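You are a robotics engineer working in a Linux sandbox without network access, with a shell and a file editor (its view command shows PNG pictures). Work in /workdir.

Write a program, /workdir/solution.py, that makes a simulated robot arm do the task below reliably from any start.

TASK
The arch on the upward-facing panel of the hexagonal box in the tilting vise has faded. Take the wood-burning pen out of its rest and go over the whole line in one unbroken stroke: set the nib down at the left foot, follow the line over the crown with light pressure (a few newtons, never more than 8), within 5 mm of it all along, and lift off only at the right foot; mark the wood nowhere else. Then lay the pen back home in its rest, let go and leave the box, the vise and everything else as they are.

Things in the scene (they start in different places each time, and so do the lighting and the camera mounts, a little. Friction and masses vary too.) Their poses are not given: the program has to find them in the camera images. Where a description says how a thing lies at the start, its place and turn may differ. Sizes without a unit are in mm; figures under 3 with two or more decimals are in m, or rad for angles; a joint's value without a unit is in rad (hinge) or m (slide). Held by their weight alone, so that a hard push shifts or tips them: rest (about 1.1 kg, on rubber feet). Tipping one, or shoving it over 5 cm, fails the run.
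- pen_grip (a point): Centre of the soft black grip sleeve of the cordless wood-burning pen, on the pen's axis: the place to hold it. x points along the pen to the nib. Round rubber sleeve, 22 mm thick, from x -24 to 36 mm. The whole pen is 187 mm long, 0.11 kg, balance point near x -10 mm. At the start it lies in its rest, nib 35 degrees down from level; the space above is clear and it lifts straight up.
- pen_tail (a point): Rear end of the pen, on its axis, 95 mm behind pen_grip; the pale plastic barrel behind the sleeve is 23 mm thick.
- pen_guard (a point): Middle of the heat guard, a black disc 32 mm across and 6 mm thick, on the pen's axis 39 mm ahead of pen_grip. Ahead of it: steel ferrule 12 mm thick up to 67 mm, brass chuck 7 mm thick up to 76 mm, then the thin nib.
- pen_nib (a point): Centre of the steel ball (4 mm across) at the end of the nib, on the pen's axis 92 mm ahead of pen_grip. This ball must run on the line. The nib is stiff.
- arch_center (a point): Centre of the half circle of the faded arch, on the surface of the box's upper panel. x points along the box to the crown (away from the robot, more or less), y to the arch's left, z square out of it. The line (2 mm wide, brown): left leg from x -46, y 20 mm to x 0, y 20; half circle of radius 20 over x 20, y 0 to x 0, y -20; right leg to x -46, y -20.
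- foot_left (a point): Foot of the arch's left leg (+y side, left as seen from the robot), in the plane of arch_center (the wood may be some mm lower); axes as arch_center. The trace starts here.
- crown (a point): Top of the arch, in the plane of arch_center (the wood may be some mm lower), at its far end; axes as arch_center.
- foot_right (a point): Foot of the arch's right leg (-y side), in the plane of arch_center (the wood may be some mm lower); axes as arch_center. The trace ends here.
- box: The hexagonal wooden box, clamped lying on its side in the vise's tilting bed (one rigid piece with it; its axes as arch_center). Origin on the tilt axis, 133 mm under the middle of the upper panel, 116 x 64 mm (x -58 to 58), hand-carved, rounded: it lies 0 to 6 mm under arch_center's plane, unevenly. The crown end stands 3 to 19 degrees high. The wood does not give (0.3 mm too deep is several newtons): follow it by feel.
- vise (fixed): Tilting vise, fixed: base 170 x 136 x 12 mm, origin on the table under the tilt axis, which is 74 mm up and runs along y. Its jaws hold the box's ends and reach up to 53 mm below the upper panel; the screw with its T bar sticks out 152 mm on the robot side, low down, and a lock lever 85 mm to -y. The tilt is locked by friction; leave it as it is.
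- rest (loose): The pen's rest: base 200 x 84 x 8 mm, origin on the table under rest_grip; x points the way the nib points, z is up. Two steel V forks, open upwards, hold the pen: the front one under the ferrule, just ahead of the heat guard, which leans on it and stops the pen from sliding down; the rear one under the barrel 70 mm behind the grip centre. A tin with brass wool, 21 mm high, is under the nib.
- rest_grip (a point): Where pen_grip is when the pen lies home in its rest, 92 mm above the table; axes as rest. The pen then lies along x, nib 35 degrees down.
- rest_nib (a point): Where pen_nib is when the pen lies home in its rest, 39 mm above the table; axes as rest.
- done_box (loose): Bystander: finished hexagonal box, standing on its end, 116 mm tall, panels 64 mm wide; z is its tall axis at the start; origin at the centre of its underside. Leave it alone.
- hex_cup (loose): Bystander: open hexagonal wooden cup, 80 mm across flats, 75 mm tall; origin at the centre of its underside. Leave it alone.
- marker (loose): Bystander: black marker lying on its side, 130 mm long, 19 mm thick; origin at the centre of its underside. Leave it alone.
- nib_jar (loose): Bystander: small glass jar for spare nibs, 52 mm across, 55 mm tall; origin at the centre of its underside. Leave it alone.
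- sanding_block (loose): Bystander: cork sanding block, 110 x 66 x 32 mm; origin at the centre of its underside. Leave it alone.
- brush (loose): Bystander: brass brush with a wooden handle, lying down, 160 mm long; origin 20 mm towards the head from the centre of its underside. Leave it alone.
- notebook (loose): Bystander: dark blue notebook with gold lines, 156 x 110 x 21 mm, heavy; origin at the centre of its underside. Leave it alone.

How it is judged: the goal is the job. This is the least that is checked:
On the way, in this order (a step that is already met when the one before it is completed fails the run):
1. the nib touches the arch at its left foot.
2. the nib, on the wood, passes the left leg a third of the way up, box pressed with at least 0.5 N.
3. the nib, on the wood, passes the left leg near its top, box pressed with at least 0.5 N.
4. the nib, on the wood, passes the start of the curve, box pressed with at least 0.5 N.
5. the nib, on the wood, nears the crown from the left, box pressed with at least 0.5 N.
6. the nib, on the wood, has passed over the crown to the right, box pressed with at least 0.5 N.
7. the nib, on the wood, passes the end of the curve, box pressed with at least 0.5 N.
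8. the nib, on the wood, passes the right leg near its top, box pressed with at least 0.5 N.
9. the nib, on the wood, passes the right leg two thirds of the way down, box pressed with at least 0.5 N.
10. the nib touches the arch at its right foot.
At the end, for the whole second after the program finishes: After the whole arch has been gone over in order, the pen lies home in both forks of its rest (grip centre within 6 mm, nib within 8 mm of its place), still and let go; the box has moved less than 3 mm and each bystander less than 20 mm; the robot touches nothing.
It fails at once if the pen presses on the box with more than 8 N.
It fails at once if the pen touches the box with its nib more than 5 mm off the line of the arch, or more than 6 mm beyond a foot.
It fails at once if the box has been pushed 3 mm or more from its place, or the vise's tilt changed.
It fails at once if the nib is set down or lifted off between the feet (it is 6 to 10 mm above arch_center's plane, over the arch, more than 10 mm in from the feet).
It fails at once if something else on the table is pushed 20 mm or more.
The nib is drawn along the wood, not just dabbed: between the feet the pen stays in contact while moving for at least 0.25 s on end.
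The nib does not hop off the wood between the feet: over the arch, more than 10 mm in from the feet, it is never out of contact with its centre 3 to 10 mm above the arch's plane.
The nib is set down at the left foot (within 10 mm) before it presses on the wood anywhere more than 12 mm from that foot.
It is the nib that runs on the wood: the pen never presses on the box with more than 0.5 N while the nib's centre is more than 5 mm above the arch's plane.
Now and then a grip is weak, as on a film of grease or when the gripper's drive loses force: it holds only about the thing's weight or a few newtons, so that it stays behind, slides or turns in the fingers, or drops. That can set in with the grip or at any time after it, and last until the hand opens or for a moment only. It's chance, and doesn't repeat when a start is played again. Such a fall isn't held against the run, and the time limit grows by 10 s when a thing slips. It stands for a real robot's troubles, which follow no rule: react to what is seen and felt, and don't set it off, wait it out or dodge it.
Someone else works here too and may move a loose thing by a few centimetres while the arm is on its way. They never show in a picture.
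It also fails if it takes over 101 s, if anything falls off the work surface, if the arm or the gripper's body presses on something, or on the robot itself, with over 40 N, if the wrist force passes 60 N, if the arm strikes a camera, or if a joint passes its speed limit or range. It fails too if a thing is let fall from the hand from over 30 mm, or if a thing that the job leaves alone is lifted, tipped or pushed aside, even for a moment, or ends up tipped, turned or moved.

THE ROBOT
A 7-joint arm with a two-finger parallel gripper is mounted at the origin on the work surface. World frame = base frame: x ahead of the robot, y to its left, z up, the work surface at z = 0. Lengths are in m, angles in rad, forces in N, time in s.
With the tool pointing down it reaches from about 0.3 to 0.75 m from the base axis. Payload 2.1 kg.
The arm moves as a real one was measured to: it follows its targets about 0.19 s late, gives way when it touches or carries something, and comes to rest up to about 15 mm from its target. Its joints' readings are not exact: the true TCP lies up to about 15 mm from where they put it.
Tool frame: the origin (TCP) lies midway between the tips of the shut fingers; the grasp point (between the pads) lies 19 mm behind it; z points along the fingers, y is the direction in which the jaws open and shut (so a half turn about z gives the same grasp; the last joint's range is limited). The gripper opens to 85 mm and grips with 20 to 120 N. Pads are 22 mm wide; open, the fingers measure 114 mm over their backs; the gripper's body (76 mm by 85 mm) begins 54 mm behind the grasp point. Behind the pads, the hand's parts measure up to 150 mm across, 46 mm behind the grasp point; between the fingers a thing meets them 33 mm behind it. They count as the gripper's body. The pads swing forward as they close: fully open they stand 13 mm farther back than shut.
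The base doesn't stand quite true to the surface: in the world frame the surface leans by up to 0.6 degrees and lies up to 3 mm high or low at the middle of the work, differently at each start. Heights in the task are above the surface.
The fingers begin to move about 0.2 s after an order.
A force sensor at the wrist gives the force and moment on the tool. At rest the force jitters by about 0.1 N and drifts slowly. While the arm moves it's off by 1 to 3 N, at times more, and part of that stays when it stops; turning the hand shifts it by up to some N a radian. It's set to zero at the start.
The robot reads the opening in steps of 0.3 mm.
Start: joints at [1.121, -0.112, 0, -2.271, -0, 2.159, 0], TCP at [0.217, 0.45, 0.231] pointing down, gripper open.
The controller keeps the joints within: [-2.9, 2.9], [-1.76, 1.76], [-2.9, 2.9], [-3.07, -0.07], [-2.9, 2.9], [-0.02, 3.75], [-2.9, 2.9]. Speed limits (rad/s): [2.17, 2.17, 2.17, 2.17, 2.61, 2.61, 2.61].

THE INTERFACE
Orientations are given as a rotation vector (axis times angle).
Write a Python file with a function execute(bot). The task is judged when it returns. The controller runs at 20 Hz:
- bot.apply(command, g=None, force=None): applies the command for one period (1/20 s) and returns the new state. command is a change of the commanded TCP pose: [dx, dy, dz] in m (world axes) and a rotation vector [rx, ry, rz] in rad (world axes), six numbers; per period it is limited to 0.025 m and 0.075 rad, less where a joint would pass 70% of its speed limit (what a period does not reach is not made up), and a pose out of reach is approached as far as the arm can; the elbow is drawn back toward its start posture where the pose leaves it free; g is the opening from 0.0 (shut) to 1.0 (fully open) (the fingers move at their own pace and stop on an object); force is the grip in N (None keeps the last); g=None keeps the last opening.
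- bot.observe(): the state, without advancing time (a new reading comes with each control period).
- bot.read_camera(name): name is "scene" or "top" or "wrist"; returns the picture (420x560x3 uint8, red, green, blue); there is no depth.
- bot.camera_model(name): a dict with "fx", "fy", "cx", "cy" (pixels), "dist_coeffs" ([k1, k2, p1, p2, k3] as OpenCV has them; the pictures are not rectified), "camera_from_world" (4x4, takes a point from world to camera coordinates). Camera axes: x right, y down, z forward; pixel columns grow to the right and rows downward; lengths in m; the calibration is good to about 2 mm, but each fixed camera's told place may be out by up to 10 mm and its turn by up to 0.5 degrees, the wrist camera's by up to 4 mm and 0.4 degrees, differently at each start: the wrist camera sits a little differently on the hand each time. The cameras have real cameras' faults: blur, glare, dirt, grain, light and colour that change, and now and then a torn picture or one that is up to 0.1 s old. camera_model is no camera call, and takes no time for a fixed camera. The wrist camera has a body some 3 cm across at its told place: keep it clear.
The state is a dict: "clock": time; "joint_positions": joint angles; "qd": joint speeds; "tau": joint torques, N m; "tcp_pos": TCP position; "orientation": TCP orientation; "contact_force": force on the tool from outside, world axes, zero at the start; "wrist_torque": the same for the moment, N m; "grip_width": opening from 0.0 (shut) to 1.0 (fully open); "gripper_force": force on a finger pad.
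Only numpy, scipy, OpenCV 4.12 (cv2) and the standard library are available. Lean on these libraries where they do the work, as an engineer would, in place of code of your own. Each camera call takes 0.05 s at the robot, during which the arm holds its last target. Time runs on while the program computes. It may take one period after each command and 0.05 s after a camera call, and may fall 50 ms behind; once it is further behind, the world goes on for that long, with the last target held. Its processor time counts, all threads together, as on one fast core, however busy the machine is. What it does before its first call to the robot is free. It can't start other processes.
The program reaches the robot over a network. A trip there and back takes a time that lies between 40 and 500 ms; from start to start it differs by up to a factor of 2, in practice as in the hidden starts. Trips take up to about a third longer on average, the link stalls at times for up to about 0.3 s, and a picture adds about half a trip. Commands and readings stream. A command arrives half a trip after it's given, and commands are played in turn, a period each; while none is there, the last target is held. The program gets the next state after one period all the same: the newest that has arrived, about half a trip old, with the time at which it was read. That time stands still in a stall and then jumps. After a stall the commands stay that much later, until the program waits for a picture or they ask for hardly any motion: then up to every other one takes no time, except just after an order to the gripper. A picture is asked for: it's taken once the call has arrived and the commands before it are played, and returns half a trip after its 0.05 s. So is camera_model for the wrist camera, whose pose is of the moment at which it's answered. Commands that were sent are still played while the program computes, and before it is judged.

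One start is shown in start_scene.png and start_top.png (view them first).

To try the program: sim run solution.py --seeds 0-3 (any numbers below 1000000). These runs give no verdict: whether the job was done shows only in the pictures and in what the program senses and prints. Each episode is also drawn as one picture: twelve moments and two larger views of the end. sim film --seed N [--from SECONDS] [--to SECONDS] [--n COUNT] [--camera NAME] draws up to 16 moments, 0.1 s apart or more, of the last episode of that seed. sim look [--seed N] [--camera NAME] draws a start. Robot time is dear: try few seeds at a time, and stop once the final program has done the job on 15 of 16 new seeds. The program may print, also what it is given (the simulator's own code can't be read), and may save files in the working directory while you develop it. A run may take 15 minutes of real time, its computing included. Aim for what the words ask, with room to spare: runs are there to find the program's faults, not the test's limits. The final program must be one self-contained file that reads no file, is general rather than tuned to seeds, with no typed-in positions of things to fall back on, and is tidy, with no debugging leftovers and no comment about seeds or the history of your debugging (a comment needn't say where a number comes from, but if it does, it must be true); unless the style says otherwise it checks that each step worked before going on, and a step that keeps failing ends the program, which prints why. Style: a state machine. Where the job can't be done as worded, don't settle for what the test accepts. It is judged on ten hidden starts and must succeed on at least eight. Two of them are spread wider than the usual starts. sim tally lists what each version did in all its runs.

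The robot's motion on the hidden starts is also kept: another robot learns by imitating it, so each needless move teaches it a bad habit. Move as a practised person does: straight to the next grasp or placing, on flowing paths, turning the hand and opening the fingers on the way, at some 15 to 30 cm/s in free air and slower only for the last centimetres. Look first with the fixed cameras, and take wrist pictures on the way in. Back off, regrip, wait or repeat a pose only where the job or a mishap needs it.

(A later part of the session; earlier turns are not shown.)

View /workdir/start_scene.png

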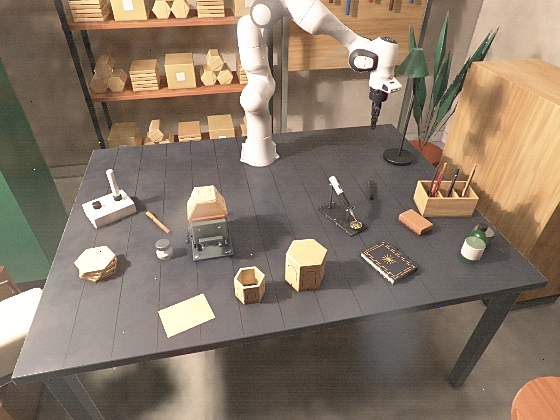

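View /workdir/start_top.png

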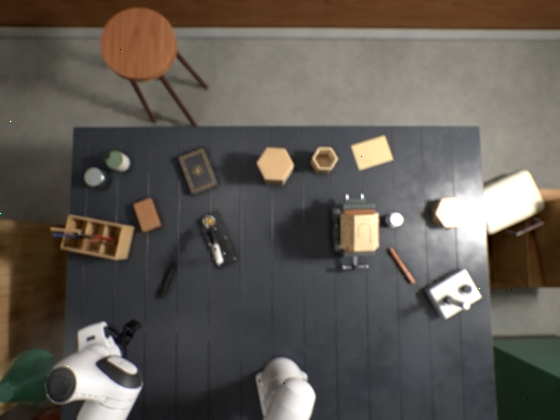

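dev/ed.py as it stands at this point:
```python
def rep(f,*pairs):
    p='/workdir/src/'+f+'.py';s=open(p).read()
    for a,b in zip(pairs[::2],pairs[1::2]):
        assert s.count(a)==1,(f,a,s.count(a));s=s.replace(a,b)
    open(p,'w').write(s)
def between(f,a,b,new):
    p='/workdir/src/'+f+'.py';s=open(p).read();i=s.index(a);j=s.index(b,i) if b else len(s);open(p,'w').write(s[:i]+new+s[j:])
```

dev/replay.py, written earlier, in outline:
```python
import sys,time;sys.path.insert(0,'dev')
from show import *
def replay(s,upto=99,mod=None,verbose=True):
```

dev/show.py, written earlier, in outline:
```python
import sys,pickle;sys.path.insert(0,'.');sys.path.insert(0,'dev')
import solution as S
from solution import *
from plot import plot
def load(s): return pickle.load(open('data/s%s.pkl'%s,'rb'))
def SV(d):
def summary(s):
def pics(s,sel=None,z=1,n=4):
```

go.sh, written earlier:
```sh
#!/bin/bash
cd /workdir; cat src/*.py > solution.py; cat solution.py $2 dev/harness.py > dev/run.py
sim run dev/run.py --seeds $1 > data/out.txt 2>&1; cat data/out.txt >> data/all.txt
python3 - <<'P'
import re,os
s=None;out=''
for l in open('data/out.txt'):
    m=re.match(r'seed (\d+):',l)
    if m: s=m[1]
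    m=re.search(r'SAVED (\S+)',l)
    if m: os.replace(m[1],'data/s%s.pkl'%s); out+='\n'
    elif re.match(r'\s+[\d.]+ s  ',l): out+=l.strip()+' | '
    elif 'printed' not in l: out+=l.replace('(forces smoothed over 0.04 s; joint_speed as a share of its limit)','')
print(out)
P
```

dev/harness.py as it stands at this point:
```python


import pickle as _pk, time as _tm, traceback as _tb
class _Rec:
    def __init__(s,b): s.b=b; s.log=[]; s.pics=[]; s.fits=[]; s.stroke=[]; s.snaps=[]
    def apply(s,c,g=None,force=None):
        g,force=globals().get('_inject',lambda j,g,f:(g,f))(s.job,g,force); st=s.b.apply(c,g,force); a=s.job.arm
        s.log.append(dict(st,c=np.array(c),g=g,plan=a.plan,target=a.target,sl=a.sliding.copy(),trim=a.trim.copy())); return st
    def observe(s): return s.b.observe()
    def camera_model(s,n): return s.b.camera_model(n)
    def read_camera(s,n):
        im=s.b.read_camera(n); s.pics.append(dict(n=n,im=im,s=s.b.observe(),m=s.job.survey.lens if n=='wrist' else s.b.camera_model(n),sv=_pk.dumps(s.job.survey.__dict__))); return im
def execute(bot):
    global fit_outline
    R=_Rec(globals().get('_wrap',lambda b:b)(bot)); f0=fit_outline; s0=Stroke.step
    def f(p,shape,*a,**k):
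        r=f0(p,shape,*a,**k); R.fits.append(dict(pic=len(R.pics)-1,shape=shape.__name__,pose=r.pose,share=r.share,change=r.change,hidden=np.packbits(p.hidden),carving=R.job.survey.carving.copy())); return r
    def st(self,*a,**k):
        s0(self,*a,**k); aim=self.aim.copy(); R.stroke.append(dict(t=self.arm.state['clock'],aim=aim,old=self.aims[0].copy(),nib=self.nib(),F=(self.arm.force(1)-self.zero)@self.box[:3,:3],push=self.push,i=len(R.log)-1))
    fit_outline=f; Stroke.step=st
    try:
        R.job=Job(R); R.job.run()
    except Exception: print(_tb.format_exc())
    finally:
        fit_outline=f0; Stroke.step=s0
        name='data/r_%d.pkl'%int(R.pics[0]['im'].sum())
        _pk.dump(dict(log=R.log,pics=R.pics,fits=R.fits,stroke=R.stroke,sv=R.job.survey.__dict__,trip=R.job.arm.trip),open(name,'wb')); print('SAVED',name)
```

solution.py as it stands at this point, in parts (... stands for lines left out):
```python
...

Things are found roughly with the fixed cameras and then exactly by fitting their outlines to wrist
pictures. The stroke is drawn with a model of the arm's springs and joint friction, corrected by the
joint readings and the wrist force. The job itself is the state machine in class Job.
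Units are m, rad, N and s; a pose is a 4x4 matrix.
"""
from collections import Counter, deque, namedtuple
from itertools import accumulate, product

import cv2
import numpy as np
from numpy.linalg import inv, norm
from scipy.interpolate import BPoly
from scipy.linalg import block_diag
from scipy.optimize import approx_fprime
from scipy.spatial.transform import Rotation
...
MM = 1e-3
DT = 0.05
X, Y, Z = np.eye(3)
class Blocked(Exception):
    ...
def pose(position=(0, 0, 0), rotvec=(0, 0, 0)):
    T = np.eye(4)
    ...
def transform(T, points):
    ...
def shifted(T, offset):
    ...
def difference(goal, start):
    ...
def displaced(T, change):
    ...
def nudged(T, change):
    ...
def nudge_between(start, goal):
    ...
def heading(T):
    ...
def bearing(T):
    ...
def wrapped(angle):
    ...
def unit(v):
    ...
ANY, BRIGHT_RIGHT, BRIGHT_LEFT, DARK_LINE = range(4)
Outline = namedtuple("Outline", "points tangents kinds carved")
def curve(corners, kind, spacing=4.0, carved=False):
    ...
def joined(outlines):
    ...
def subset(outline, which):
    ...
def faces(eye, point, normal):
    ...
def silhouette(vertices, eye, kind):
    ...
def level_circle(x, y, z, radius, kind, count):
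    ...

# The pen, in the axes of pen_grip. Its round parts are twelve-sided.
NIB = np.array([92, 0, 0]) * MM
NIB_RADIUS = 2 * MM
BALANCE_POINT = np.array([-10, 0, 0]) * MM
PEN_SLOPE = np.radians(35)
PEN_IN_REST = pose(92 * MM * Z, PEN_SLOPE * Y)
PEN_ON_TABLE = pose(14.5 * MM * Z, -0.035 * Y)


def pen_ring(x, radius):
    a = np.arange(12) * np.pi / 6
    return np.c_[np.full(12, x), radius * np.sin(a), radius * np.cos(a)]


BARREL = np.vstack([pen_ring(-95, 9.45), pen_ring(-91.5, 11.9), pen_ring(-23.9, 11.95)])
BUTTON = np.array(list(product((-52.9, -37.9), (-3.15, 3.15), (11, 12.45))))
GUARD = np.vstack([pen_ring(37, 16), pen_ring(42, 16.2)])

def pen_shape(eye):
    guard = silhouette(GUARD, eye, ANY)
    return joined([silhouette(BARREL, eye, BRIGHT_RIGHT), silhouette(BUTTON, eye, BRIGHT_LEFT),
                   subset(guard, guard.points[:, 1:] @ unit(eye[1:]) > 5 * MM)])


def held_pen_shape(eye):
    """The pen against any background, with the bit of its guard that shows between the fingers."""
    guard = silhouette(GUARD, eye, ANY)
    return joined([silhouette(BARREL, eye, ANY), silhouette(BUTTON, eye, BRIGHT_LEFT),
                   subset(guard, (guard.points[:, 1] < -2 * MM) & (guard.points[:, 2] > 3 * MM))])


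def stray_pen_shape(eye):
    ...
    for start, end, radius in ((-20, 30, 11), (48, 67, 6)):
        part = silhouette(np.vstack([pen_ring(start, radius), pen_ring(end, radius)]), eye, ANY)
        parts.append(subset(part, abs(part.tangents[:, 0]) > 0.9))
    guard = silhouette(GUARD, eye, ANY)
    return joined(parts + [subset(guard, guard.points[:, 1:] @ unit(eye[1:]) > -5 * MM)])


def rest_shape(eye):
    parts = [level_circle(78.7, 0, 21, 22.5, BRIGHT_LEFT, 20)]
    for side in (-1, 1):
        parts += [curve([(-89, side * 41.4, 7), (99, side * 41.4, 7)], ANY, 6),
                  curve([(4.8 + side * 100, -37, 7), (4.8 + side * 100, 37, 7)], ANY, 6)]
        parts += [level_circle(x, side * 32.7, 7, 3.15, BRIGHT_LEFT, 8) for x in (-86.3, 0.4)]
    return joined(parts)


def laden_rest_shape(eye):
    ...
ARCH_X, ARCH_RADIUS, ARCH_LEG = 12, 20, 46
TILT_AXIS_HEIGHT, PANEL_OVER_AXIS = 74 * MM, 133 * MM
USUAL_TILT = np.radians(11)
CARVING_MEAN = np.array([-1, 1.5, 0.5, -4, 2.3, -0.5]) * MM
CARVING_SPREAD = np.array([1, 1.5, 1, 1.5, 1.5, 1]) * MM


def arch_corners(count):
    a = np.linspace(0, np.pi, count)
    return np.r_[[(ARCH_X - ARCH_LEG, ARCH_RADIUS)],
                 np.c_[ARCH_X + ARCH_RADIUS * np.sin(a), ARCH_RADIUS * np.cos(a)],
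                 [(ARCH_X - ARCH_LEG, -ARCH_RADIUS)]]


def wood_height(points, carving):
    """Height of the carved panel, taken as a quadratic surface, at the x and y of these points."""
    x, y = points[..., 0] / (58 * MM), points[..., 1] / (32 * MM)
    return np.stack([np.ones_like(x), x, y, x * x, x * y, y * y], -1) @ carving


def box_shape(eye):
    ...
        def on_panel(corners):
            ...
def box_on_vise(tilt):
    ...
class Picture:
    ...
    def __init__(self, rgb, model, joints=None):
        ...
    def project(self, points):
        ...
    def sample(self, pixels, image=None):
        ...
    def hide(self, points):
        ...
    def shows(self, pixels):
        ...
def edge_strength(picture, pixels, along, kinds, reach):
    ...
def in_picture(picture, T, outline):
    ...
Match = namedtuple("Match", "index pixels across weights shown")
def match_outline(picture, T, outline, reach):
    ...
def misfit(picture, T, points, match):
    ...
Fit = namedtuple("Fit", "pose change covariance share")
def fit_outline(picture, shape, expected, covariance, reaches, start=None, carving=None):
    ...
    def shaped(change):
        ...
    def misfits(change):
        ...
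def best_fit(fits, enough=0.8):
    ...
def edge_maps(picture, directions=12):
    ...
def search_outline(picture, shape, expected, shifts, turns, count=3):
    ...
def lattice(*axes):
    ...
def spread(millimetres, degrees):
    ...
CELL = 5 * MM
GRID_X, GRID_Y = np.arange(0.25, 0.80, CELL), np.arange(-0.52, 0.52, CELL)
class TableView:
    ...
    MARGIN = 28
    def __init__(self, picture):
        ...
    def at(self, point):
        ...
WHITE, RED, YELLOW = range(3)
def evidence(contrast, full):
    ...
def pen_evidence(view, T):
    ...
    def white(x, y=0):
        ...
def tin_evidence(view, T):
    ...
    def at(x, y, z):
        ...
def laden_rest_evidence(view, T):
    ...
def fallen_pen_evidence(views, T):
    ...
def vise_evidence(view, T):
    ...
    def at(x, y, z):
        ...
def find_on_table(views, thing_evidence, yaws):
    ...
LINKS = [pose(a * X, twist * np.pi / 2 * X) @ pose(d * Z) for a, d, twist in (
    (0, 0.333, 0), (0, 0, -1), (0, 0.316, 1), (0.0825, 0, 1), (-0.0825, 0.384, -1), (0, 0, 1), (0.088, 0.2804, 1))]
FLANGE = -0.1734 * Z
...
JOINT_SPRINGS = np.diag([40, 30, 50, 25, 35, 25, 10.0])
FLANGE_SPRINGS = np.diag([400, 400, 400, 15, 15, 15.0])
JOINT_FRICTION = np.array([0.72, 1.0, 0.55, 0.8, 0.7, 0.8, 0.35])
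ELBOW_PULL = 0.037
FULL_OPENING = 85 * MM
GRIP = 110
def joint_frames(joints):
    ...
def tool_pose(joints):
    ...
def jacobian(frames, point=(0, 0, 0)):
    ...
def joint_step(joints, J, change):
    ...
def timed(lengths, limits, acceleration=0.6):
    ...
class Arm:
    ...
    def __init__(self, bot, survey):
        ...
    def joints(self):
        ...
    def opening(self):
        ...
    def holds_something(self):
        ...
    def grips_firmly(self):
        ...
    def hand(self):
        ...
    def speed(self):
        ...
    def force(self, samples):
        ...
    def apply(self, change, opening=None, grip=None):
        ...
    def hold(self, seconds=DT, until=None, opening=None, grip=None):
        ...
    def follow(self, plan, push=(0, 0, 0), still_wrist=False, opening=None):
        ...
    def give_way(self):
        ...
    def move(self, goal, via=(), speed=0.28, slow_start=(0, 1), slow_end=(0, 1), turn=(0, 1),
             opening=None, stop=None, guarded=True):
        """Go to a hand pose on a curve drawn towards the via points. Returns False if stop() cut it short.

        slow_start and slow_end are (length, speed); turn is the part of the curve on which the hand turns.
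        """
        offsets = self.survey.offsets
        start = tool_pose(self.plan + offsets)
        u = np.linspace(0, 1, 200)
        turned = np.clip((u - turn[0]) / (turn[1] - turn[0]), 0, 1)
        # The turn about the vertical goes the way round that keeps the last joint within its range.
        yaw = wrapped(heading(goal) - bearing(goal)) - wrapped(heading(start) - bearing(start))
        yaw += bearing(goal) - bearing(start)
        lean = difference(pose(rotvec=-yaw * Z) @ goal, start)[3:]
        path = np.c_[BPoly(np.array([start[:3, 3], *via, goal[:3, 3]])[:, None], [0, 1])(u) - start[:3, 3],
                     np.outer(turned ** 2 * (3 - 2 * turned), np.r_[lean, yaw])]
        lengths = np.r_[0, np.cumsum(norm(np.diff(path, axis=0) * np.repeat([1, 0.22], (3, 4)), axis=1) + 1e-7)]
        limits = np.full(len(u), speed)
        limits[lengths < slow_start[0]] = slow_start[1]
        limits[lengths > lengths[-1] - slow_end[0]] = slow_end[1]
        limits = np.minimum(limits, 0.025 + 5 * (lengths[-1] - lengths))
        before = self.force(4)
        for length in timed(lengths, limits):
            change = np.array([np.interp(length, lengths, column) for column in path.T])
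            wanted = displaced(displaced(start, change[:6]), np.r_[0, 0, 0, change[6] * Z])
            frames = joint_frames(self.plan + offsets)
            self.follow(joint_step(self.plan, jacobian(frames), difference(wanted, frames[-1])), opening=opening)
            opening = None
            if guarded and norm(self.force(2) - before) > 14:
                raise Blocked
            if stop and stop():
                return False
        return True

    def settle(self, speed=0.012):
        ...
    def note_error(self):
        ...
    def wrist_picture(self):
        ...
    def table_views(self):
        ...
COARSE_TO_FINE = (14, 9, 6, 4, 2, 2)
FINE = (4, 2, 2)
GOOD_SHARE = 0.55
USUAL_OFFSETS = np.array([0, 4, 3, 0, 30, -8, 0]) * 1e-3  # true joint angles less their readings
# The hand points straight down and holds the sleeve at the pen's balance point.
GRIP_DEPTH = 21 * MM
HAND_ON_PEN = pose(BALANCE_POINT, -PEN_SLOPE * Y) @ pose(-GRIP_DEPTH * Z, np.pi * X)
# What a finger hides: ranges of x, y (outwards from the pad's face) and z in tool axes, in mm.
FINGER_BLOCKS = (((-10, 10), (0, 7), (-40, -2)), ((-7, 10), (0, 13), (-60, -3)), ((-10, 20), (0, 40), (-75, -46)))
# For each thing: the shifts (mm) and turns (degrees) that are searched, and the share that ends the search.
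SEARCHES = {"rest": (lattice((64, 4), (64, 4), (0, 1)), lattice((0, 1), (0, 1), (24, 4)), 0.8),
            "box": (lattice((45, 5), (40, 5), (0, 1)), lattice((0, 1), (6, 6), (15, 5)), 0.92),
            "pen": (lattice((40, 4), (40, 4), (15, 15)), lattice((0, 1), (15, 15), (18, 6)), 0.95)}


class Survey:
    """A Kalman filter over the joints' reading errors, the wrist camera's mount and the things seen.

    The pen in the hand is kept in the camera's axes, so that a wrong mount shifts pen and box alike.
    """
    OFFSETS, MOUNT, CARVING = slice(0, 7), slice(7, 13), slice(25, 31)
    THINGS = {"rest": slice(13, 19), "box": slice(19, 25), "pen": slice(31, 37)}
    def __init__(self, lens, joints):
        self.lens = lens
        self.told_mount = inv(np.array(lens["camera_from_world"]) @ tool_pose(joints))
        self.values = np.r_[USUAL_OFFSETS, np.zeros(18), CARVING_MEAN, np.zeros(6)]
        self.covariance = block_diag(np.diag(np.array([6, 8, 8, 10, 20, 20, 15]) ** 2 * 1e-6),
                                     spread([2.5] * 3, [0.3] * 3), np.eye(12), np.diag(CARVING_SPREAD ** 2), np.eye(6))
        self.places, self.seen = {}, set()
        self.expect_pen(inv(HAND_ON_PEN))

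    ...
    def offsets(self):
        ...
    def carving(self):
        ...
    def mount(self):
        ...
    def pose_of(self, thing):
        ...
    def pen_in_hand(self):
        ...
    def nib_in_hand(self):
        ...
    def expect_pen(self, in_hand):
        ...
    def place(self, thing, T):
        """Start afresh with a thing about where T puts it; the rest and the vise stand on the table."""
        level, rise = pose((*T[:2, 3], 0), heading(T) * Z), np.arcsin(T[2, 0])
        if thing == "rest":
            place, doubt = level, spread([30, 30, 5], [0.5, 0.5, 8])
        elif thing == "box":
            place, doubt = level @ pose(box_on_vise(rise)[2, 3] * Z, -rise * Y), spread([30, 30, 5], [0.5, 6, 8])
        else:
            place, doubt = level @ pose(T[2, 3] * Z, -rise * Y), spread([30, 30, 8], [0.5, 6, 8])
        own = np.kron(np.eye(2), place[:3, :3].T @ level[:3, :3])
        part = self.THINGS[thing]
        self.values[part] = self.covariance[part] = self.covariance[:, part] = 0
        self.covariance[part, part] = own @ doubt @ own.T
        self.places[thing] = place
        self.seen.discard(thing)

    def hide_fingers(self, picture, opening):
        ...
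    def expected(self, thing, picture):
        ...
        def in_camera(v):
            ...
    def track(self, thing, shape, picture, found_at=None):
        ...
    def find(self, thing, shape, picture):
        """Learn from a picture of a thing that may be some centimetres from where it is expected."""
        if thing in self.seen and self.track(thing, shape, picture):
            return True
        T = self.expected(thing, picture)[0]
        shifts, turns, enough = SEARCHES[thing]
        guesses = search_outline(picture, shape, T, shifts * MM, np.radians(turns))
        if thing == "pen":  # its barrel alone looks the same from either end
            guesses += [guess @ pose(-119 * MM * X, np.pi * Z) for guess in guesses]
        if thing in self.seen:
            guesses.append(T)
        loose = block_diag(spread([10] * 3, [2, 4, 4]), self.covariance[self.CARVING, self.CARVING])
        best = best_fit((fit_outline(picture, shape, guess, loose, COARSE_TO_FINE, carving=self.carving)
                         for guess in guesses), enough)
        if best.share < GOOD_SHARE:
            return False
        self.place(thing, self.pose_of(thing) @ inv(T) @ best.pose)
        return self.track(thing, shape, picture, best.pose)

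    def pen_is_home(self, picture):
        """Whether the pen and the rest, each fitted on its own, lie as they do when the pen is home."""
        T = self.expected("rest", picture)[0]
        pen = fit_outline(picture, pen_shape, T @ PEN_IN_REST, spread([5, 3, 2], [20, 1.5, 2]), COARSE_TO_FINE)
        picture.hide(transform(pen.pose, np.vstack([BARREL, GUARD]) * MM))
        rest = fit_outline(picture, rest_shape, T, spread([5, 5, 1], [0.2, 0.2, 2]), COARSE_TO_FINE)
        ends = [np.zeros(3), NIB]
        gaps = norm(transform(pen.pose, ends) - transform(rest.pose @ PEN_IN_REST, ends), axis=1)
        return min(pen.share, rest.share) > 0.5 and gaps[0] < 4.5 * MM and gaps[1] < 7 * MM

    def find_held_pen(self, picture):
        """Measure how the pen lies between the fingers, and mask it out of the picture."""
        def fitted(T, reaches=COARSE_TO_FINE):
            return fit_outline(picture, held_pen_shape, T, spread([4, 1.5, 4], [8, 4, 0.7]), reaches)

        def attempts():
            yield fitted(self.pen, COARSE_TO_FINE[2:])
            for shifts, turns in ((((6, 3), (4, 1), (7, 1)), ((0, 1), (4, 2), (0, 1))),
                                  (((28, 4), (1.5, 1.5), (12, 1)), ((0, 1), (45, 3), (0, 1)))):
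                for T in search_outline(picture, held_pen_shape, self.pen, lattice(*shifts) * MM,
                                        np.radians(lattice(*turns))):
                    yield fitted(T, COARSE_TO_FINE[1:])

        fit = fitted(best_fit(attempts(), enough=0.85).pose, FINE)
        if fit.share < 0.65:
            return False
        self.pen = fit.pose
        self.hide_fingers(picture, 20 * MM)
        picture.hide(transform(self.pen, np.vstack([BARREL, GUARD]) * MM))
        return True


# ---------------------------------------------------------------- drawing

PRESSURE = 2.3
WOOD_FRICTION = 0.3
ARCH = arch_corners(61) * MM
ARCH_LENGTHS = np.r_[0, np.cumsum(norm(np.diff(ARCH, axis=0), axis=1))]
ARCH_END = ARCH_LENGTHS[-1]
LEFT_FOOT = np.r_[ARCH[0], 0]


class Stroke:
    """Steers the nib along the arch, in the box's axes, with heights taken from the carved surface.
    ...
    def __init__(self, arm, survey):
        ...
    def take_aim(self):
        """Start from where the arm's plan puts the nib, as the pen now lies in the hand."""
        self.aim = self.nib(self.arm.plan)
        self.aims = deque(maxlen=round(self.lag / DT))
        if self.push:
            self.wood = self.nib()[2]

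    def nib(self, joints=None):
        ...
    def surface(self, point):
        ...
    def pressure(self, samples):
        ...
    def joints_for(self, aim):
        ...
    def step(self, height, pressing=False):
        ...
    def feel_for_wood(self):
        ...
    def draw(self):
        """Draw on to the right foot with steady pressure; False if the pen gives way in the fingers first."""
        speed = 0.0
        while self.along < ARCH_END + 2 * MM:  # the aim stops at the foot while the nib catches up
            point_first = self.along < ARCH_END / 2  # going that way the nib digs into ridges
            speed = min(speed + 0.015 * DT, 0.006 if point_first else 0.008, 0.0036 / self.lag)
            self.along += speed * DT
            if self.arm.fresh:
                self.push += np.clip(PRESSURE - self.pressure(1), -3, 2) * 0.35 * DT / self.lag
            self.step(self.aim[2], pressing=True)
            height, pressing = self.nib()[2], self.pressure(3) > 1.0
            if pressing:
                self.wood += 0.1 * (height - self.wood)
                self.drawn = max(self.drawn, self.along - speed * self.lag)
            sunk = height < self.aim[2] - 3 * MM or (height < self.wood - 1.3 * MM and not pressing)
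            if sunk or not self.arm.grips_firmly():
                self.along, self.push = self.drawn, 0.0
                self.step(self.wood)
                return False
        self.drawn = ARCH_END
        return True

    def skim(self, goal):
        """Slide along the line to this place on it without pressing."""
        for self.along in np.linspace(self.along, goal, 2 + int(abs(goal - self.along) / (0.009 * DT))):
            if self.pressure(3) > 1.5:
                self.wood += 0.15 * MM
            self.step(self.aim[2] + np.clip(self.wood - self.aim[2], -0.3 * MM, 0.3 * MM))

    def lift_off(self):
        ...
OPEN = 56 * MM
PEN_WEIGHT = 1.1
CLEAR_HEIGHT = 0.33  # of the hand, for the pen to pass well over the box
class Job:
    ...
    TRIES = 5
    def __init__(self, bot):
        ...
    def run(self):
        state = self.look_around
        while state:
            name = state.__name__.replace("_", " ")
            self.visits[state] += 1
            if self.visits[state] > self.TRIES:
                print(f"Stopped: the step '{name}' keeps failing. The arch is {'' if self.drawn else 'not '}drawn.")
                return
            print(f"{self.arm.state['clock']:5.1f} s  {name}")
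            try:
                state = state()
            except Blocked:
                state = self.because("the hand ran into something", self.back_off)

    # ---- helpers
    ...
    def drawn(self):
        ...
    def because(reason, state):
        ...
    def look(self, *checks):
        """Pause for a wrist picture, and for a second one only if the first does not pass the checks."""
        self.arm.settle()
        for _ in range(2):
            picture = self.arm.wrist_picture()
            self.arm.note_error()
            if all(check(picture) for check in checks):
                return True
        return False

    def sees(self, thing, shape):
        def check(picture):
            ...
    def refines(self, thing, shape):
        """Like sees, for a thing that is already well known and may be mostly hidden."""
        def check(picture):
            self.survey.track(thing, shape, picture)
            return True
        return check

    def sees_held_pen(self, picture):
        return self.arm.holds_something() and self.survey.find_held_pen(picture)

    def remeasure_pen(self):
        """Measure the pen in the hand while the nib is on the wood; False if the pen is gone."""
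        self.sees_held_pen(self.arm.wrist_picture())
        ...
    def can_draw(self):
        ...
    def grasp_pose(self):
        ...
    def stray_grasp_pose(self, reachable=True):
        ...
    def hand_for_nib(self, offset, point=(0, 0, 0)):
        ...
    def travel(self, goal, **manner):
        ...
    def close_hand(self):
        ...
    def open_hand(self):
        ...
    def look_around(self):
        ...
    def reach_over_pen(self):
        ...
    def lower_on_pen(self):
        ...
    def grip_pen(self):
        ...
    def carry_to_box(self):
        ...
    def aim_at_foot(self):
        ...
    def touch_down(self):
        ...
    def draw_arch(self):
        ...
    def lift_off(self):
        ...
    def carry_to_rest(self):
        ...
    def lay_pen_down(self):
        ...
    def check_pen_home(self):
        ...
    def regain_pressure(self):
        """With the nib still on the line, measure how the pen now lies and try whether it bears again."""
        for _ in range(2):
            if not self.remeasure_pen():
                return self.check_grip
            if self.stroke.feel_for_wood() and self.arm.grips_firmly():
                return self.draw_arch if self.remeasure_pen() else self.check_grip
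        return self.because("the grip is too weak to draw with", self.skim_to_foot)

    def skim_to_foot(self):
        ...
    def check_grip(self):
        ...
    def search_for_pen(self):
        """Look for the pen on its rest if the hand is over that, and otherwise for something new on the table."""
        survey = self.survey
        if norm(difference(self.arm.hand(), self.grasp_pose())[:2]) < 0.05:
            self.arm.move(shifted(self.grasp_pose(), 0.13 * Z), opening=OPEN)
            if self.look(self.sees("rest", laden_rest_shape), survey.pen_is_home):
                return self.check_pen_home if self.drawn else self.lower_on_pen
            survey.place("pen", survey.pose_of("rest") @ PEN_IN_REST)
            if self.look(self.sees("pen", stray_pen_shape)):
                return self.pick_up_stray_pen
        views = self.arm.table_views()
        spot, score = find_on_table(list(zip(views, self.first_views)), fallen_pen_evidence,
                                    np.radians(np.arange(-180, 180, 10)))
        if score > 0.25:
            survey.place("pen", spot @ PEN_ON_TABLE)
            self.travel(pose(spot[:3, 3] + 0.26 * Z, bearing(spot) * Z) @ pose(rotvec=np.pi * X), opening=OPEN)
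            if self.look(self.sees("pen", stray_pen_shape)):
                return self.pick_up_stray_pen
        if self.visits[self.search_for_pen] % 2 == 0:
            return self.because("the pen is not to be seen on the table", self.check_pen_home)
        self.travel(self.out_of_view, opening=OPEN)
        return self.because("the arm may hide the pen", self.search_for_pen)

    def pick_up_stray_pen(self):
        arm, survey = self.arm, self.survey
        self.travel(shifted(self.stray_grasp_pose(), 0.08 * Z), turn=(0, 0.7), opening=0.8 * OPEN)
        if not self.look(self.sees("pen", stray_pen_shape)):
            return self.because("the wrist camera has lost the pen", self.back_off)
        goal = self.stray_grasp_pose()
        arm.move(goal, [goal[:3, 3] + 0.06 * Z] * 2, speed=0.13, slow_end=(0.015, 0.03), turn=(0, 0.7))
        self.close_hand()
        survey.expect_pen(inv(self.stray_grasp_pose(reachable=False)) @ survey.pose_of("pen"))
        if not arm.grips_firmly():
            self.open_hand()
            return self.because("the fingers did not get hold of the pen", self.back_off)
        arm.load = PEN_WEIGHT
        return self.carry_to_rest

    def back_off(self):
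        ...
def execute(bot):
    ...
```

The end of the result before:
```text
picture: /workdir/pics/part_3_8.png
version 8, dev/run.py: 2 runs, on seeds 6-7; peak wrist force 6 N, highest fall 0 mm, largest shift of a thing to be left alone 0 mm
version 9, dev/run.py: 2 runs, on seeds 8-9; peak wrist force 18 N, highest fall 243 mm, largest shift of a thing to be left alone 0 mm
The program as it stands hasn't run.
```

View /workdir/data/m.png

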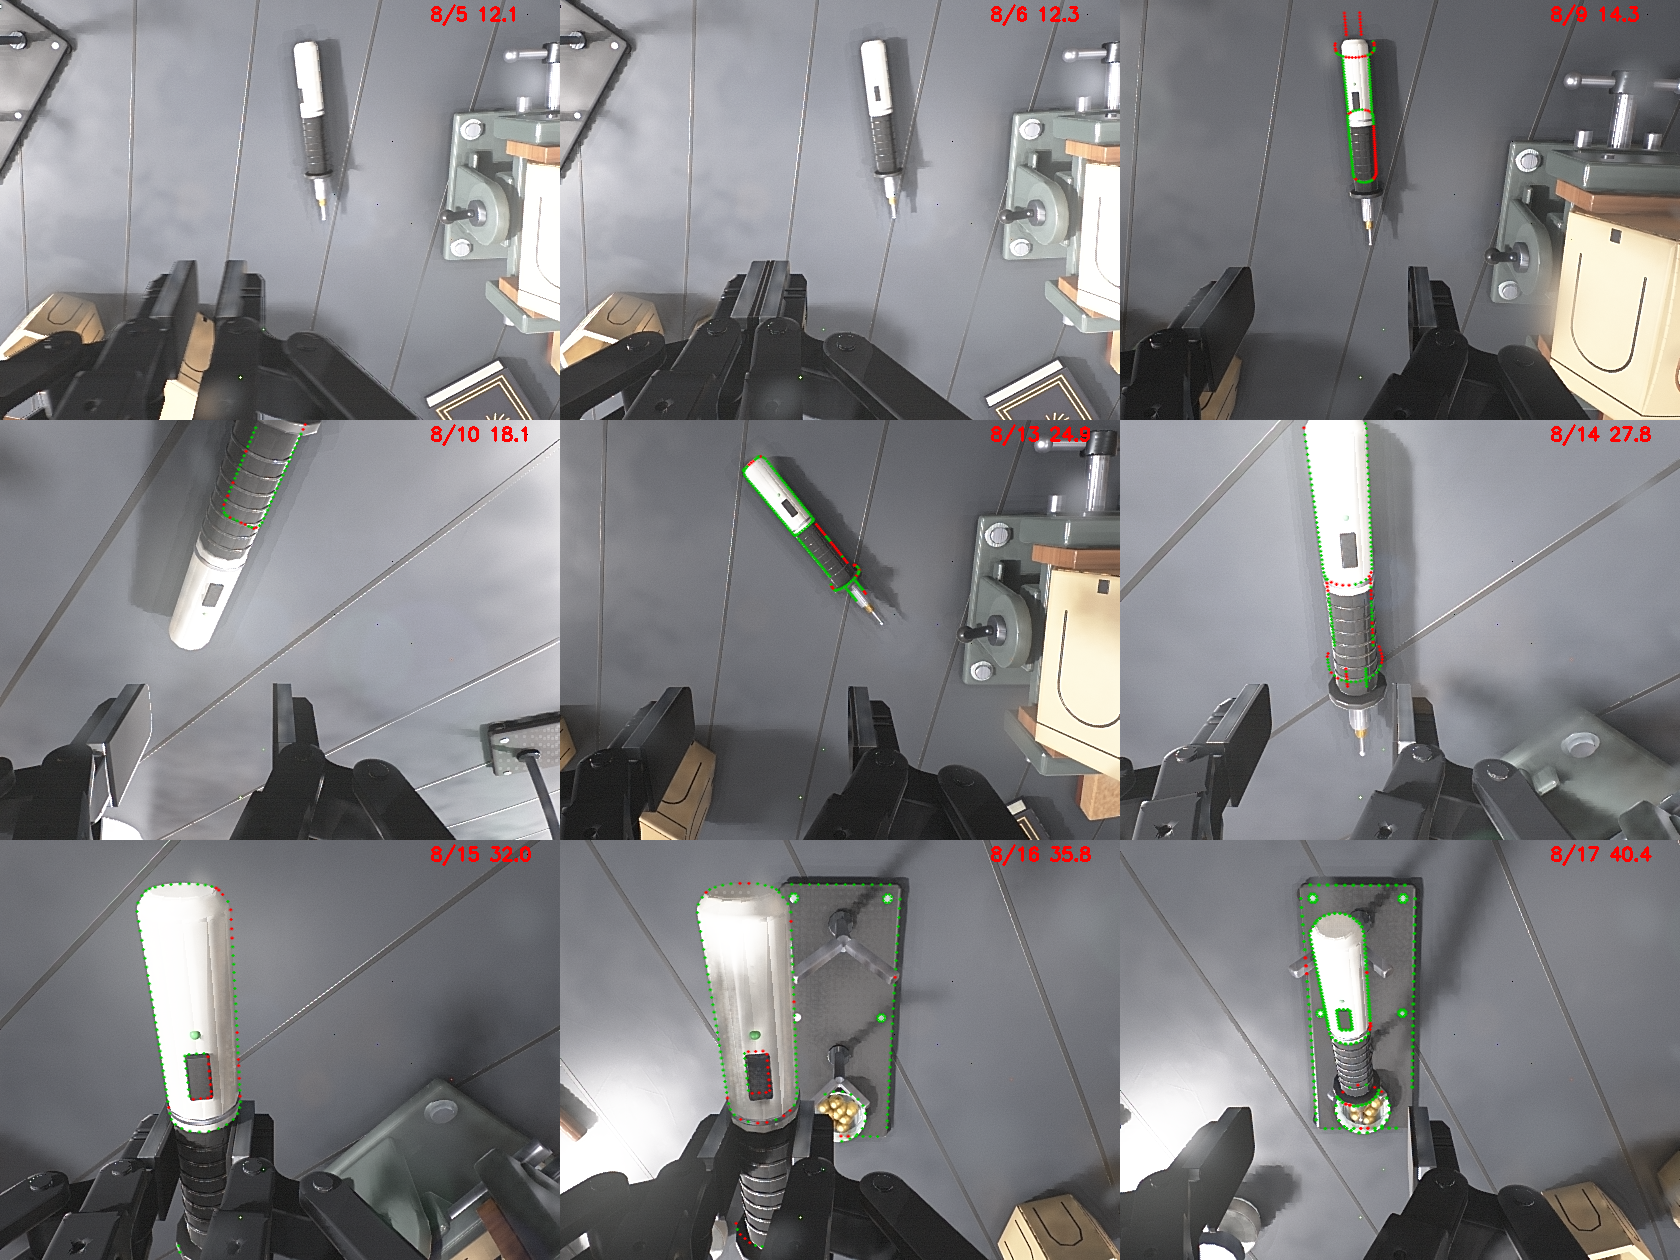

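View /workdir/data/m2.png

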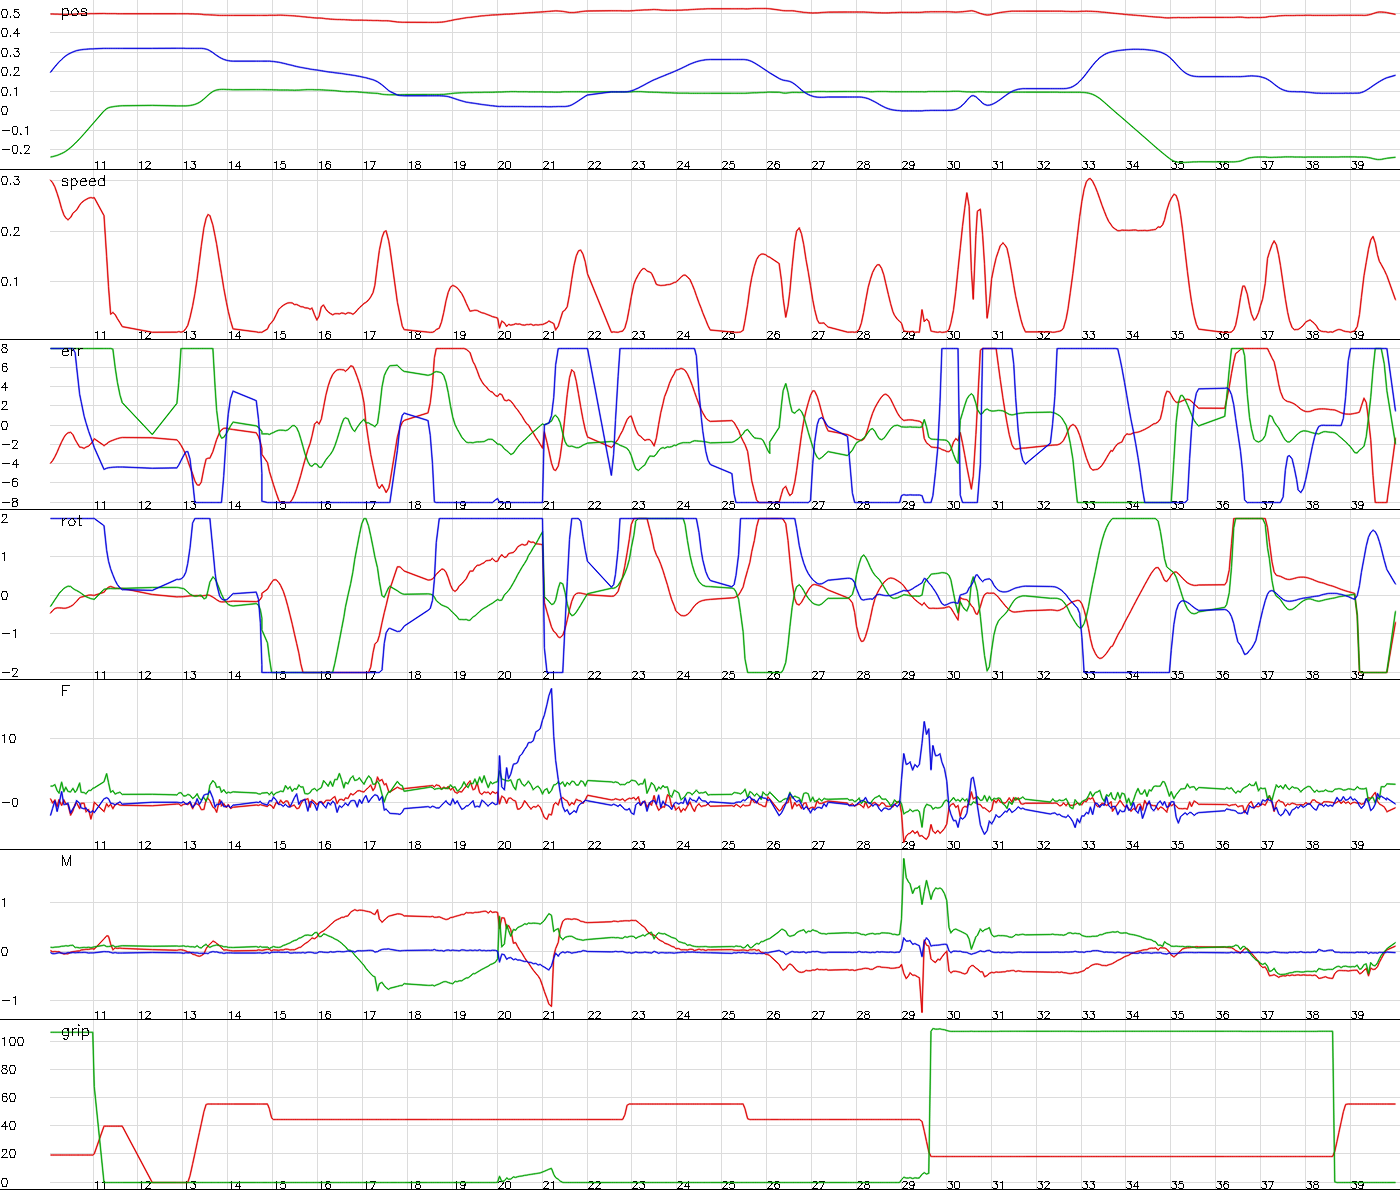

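```bash
cd /workdir; python3 - <<'E'
import sys;sys.path.insert(0,'dev')
from ed import *
between('b1_shapes','def held_pen_shape','def rest_shape','''def held_pen_shape(eye, button=True):
    """The pen against any background, with the bit of its guard that shows between the fingers."""
    guard = silhouette(GUARD, eye, ANY)
    parts = [silhouette(BARREL, eye, ANY), subset(guard, (guard.points[:, 1] < -2 * MM) & (guard.points[:, 2] > 3 * MM))]
    return joined(parts + [silhouette(BUTTON, eye, BRIGHT_LEFT)] * button)


def stray_pen_shape(eye):
    """The pen rolled any way round: no button, but the sides of its sleeve, guard and ferrule."""
    barrel, guard = silhouette(BARREL, eye, BRIGHT_RIGHT), silhouette(GUARD, eye, ANY)
    ends = subset(barrel, abs(barrel.tangents[:, 0]) < 0.9)  # counted twice: little else places it lengthwise
    parts = [barrel, ends, subset(guard, guard.points[:, 1:] @ unit(eye[1:]) > -5 * MM)]
    for start, end, radius in ((-20, 30, 11), (48, 67, 6)):
        part = silhouette(np.vstack([pen_ring(start, radius), pen_ring(end, radius)]), eye, ANY)
        parts.append(subset(part, np.flatnonzero(abs(part.tangents[:, 0]) > 0.9)[::2]))
    return joined(parts)


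''')
rep('a_head','from itertools','from functools import partial\nfrom itertools')
between('f_survey','# For each thing: the shifts','class Survey','''# The shifts (mm) and turns (degrees) that are searched, and the share of a fit that ends the search.
SEARCHES = {"rest": (lattice((64, 4), (64, 4), (0, 1)), lattice((0, 1), (0, 1), (24, 4)), 0.8),
            "box": (lattice((45, 5), (40, 5), (0, 1)), lattice((0, 1), (6, 6), (15, 5)), 0.92)}


def barrel_contrast(picture, T):
    """How much paler the barrel of a pen at this pose looks than its sleeve."""
    axis = np.array([np.linspace(-88, -30, 12), np.linspace(-8, 28, 12)])[..., None] * X * MM
    barrel, sleeve = picture.sample(picture.project(transform(T, axis))).min(2)
    return np.percentile(barrel, 40) - np.percentile(sleeve, 70)


''')
rep('f_survey','''        if thing == "pen":  # its barrel alone looks the same from either end
            guesses += [guess @ pose(-119 * MM * X, np.pi * Z) for guess in guesses]
''','','''        else:
            place, doubt = level @ pose(T[2, 3] * Z''','''        elif T[2, 3] < 25 * MM and abs(rise) < 0.1:
            place, doubt = level @ PEN_ON_TABLE, spread([30, 30, 4], [0.5, 1.5, 8])
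        else:
            place, doubt = level @ pose(T[2, 3] * Z''',
'the rest and the vise stand on the table.','only the pen may be propped up off the table.',
'    def pen_is_home','''    def find_stray_pen(self, picture):
        """Learn from a picture of the pen lying on the table or askew on its rest, either way round."""
        T = self.expected("pen", picture)[0]
        propped = self.pose_of("pen")[2, 3] > 25 * MM
        shifts = lattice((36, 3), (36, 3), (15 * propped, 15)) * MM
        turns = np.radians(lattice((0, 1), (12 * propped, 12), (15, 5)))
        doubt = spread([10, 10, 8 if propped else 4], [1, 5 if propped else 1, 4])
        starts = [T] if "pen" in self.seen or propped else [T, T @ PEN_REVERSED]
        fits = [fit_outline(picture, stray_pen_shape, guess, doubt, COARSE_TO_FINE[1:])
                for start in starts for guess in search_outline(picture, stray_pen_shape, start, shifts, turns)]
        fits = [fit for fit in fits if fit.share > GOOD_SHARE and barrel_contrast(picture, fit.pose) > 25]
        if not fits:
            return False
        best = best_fit(fits, enough=1)
        self.place("pen", self.pose_of("pen") @ inv(T) @ best.pose)
        return self.track("pen", stray_pen_shape, picture, best.pose)

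    def pen_is_home''','        self.places, self.seen = {}, set()\n','        self.places, self.seen = {}, set()\n        self.button_up = True  # until the pen has fallen and may have rolled\n')
rep('b1_shapes','-0.035 * Y)\n','-0.035 * Y)\nPEN_REVERSED = inv(PEN_ON_TABLE) @ pose(-119 * MM * X, np.pi * Z) @ PEN_ON_TABLE  # about the middle of its barrel\n')
between('f_survey','        def fitted(T','        self.pen = fit.pose','''        shape = partial(held_pen_shape, button=self.button_up)
        jaws = self.mount()[1, :3]

        def fitted(T, reaches):
            fit = fit_outline(picture, shape, T, spread([4, 1.5, 4], [8, 4, 0.5]), reaches)
            return fit if abs(fit.pose[:3, 0] @ jaws) < 0.02 else fit._replace(pose=T, share=0.0)

        def attempts():
            yield fitted(self.pen, COARSE_TO_FINE[2:])
            unrolled = self.pen @ pose(rotvec=np.arctan2(-self.pen[:3, 2] @ jaws, -self.pen[:3, 1] @ jaws) * X)
            for shifts, turns in ((lattice((6, 3), (4, 1), (7, 1)), lattice((0, 1), (4, 2), (0, 1))),
                                  (lattice((28, 4), (1.5, 1.5), (12, 1)), lattice((0, 1), (45, 3), (0, 1)))):
                for T in search_outline(picture, shape, unrolled, shifts * MM, np.radians(turns)):
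                    yield fitted(T, COARSE_TO_FINE[1:])

        fit = fitted(best_fit(attempts(), enough=0.82).pose, FINE)
        if fit.share < 0.62:
            return False
''')
rep('e_arm','norm(self.force(2) - before) > 14','min(norm(self.force(2)), norm(self.force(2) - before)) > 12')
p='src/g_job.py';s=open(p).read().replace('self.sees("pen", stray_pen_shape)','self.sees_stray_pen');open(p,'w').write(s)
rep('g_job','    def sees_held_pen','''    def sees_stray_pen(self, picture):
        self.survey.hide_fingers(picture, self.arm.opening)
        return self.survey.find_stray_pen(picture)

    def sees_held_pen''','''        if self.push:
            self.wood = self.nib()[2]
''','',
'''        speed = 0.0
        while self.along < ARCH_END + 2''','''        speed, firm = 0.0, self.arm.grips_firmly()
        while self.along < ARCH_END + 2''','if sunk or not self.arm.grips_firmly():','if sunk or (firm and not self.arm.grips_firmly()):',
'''            if self.pressure(3) > 1.5:
                self.wood += 0.15 * MM
''','''            if self.pressure(3) > PRESSURE:
                self.wood += 0.1 * MM
''','ARCH = arch_corners(61) * MM\n','ARCH = arch_corners(61, ARCH_LEG - 1) * MM  # a little short, so that the nib never overruns a foot\n',
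'self.travel(pose(spot[:3, 3] + 0.26 * Z, bearing(spot) * Z) @ pose(rotvec=np.pi * X), opening=OPEN)','self.travel(pose(transform(spot, -0.04 * X), bearing(spot) * Z) @ pose((-0.02, 0, 0.26), np.pi * X),\n                        opening=OPEN)',
'self.travel(shifted(self.stray_grasp_pose(), 0.08 * Z), turn=(0, 0.7), opening=0.8 * OPEN)','self.travel(self.stray_grasp_pose() @ pose(-0.09 * Z), turn=(0, 0.8), opening=0.8 * OPEN)',
'''        arm.move(goal, [goal[:3, 3] + 0.06 * Z] * 2, speed=0.13, slow_end=(0.015, 0.03), turn=(0, 0.7))
''','''        arm.move(goal, [transform(goal, -0.06 * Z)] * 2, speed=0.13, slow_end=(0.015, 0.03), turn=(0, 0.7))
''','''self.back_off)
        arm.load = PEN_WEIGHT
''','''self.back_off)
        arm.load, survey.button_up = PEN_WEIGHT, False
''','TRIES = 5','TRIES = 6')
between('g_job','        for _ in range(2):\n            if not self.remeasure','        return self.because("the grip is too weak','''        for _ in range(3 if self.visits[self.regain_pressure] <= 3 else 0):
            if not self.remeasure_pen():
                return self.check_grip
            if self.stroke.feel_for_wood():
                if not self.remeasure_pen():
                    return self.check_grip
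                self.stroke.wood = self.stroke.nib()[2]
                return self.draw_arch
''')
between('b1_shapes','def arch_corners','def wood_height','''def arch_corners(count, leg=ARCH_LEG):
    """The arch from its left foot to its right, with this many corners on the half circle."""
    a = np.linspace(0, np.pi, count)
    return np.r_[[(ARCH_X - leg, ARCH_RADIUS)],
                 np.c_[ARCH_X + ARCH_RADIUS * np.sin(a), ARCH_RADIUS * np.cos(a)],
                 [(ARCH_X - leg, -ARCH_RADIUS)]]


''')
E
cat src/*.py > solution.py; sed -i "s/shape=shape.__name__/shape=getattr(shape,'func',shape).__name__/" dev/harness.py
cat > /tmp/t3.py <<'E'
import sys,time;sys.path.insert(0,'dev')
from replay import *
D=load('d8')
for i in (9,13):
    p=D['pics'][i];sv=SV(p['sv']);P=Picture(p['im'],p['m'],p['s']['joint_positions']);t=time.time();print(sv.find_stray_pen(P),sv.pose_of('pen')[:3,3]*1e3,sv.pose_of('pen')[:3,0]*100,time.time()-t)
p=D['pics'][14];print(sv.find_stray_pen(Picture(p['im'],p['m'],p['s']['joint_positions'])),sv.pose_of('pen')[:3,3]*1e3,sv.pose_of('pen')[:3,0]*100)
sv=SV(D['pics'][15]['sv']);sv.button_up=False
for i in (15,16):
    p=D['pics'][i];print(sv.find_held_pen(Picture(p['im'],p['m'])),sv.nib_in_hand()*1e3)
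for s in (6,7,9):
  D=load(s)
  for b in (True,False):
    o=[]
    for i in (4,5,6,7):
        p=D['pics'][i];sv=SV(p['sv']);sv.button_up=b;o+=[sv.find_held_pen(Picture(p['im'],p['m'])),transform(sv.told_mount@sv.pen,NIB)*1e3]
    print(s,*o)
E
OMP_NUM_THREADS=1 python3 /tmp/t3.py
cat > dev/edgeprobe.py <<'E'

def _draw(self):
    global ARCH,ARCH_LENGTHS,ARCH_END
    arm=self.arm
    for a,b in (((-48,0),(-68,0)),((48,0),(68,0)),((0,24),(0,44)),((0,-24),(0,-44))):
        ARCH=np.array([a,b])*MM;ARCH_LENGTHS=np.array([0,.02]);ARCH_END=.05
        goal=self.hand_for_nib((0,0,9),np.r_[ARCH[0],0]); arm.move(goal,[goal[:3,3]+0.03*Z]*2,speed=0.15,slow_end=(0.006,0.03))
        s=Stroke(arm,self.survey); s.lag=.7; s.feel_for_wood(); s.draw()
        s.lift_off(); arm.move(shifted(arm.hand(),0.035*Z))
    return self.carry_to_rest
Job.touch_down=_draw
Job.drawn=True
E
dev/go.sh 9 dev/edgeprobe.py; python3 -c "
import sys;sys.path.insert(0,'dev')
from show import *
for s in (9,):
    summary(s);D=load(s);st=D['stroke'];i=np.array([x['i'] for x in st]);n=np.array([x['nib'] for x in st])*1e3;F=np.array([x['F'] for x in st])
    for k,seg in enumerate(np.split(np.arange(len(i)),np.flatnonzero(np.diff(i)>1)+1)):
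        seg=seg[np.argmax(F[seg,2]>1.2):];print(k,' '.join('%.1f:%.1f(%.0f)'%(n[j,k//2],n[j,2],F[j,2]) for j in np.r_[seg[:-24:5],seg[-24:-6:1]]))
"
```

```text
False [490.  120.   14.5] [-98.4 -17.4   3.5] 0.15957403182983398
True [512.7 110.2  12.2] [64.2 76.6  3.3] 0.17621779441833496
True [515.1 112.3  13.6] [64.4 76.3  5.3]
True [99.2  3.1 18.6]
True [102.    2.8  15. ]
6 True [83.9 -0.1 38.3] True [84.1 -0.3 37.8] True [84.3 -0.4 37.9] True [84.1 -0.3 38.1]
6 True [83.9 -0.  38.3] True [84.3 -0.3 37.9] True [84.4 -0.4 37.9] True [84.2 -0.3 38.1]
7 True [84.4  1.7 39.3] True [84.3  1.6 39.5] True [84.6  1.4 39.3] True [84.5  1.5 39.4]
7 True [84.4  1.7 39.4] True [84.3  1.7 39.5] True [84.7  1.4 39.3] True [84.5  1.5 39.4]
9 True [85.4 -1.  36. ] True [84.8 -0.8 36.7] True [85.3 -0.8 36.3] True [86.1 -0.8 34.7]
9 True [83.5  0.8 38.8] True [85.  -0.9 36.8] True [85.4 -0.7 36.5] True [86.3 -0.7 34.8]
seed 9: ran (54.08 s, 0.62 s of it while the program computed)
  peaks : {'wrist_N': 4.92, 'joint_speed': 0.35}
0.1 look around | 0.4 reach over pen | 3.9 lower on pen | 6.3 grip pen | 7.4 carry to box | 10.0 aim at foot | 12.0 draw | 46.3 carry to rest | 49.0 lay pen down | 51.3 check pen home |     Done: the arch is drawn and the pen lies home.

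seed 9 drawn, picture: /workdir/pics/film_30_9.png
1 run

seed 9 trip 0.09 T 52.5 cal [-0.   6.2  4.8  5.3 29.9 -5.4 -7.6 -0.1 -0.2  0.  -0.9  2.6 -0.1] carv [-0.6  1.2  0.5 -4.5  2.6 -0.5] tilt 16
    2lad:0.94(5.4) 3lad:0.82(1.9) 4hel:0.87(0.1) 4res:0.95(0.6) 5hel:0.89(0.0) 5box:0.96(4.0) 6hel:0.95(0.0) 6box:0.95(1.0) 7hel:0.88(0.0) 7res:0.94(0.3) 8lad:0.93(0.4) 8pen:0.97(1.5) 8res:0.93(0.4)
    nib [85.4 -1.  36. ] [84.7 -0.8 36.8] [85.2 -0.8 36.3] [85.1 -0.7 36.6]
    cross -19.8..28.0  F mid -0.7..2.6 max 3.2 first [-47.9  -0.2  -3.9] last [ -0.9 -33.1  -4. ] z -8.5..5.0
0 -47.9:-3.9(1) -47.8:-4.0(2) -48.2:-4.3(3) -50.4:-4.3(2) -52.4:-4.3(2) -53.8:-4.3(2) -54.5:-4.2(2) -54.7:-4.2(2) -54.9:-4.2(2) -55.1:-4.2(2) -55.4:-4.2(2) -55.6:-4.2(2) -55.8:-4.2(2) -56.0:-4.1(2) -56.2:-4.1(2) -56.5:-4.1(3) -57.2:-4.3(0) -58.0:-4.6(-0) -59.2:-5.2(0) -60.1:-5.7(0) -60.9:-6.0(1) -61.3:-6.3(0) -61.6:-6.4(0) -61.9:-6.5(0)
1 48.0:-3.1(1) 48.4:-3.3(2) 48.7:-3.3(2) 50.1:-3.3(2) 51.5:-3.3(2) 52.8:-3.3(2) 54.1:-3.3(2) 55.4:-3.2(2) 56.7:-3.2(2) 57.5:-3.2(2) 57.7:-3.2(2) 58.0:-3.2(2) 58.3:-3.2(2) 58.5:-3.2(2) 58.8:-3.2(2) 59.1:-3.2(2) 59.3:-3.2(2) 59.7:-3.3(2) 60.0:-3.4(1) 60.5:-3.5(1) 60.7:-3.8(1) 61.1:-4.2(0) 61.4:-4.7(0) 61.6:-5.2(0) 61.7:-5.7(1) 61.8:-6.0(1) 62.1:-6.1(1)
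2 22.8:-5.0(1) 22.8:-5.1(2) 23.2:-5.2(2) 25.1:-5.3(2) 26.9:-5.3(2) 28.4:-5.3(2) 29.4:-5.4(2) 29.6:-5.4(2) 29.9:-5.4(2) 30.1:-5.4(2) 30.4:-5.4(2) 30.6:-5.4(2) 30.9:-5.4(3) 31.1:-5.4(2) 31.4:-5.4(2) 31.7:-5.4(2) 32.4:-5.6(2) 33.3:-5.9(0) 34.3:-6.5(-0) 35.1:-7.0(-1) 35.9:-7.7(-1) 36.4:-8.1(-0) 36.7:-8.3(-0) 36.8:-8.4(-0)
3 -24.1:-3.1(1) -24.3:-3.3(2) -25.2:-3.5(1) -27.1:-3.4(2) -28.8:-3.5(2) -30.2:-3.5(2) -30.5:-3.5(2) -30.7:-3.6(2) -31.0:-3.6(2) -31.2:-3.6(2) -31.5:-3.6(2) -31.7:-3.6(2) -32.0:-3.7(2) -32.3:-3.7(2) -32.6:-3.8(2) -33.1:-4.0(1) -33.6:-4.3(1) -34.0:-4.8(0) -34.2:-5.3(0) -34.3:-6.2(0) -34.2:-6.9(0) -34.2:-7.5(-0) -34.3:-7.8(0)
```

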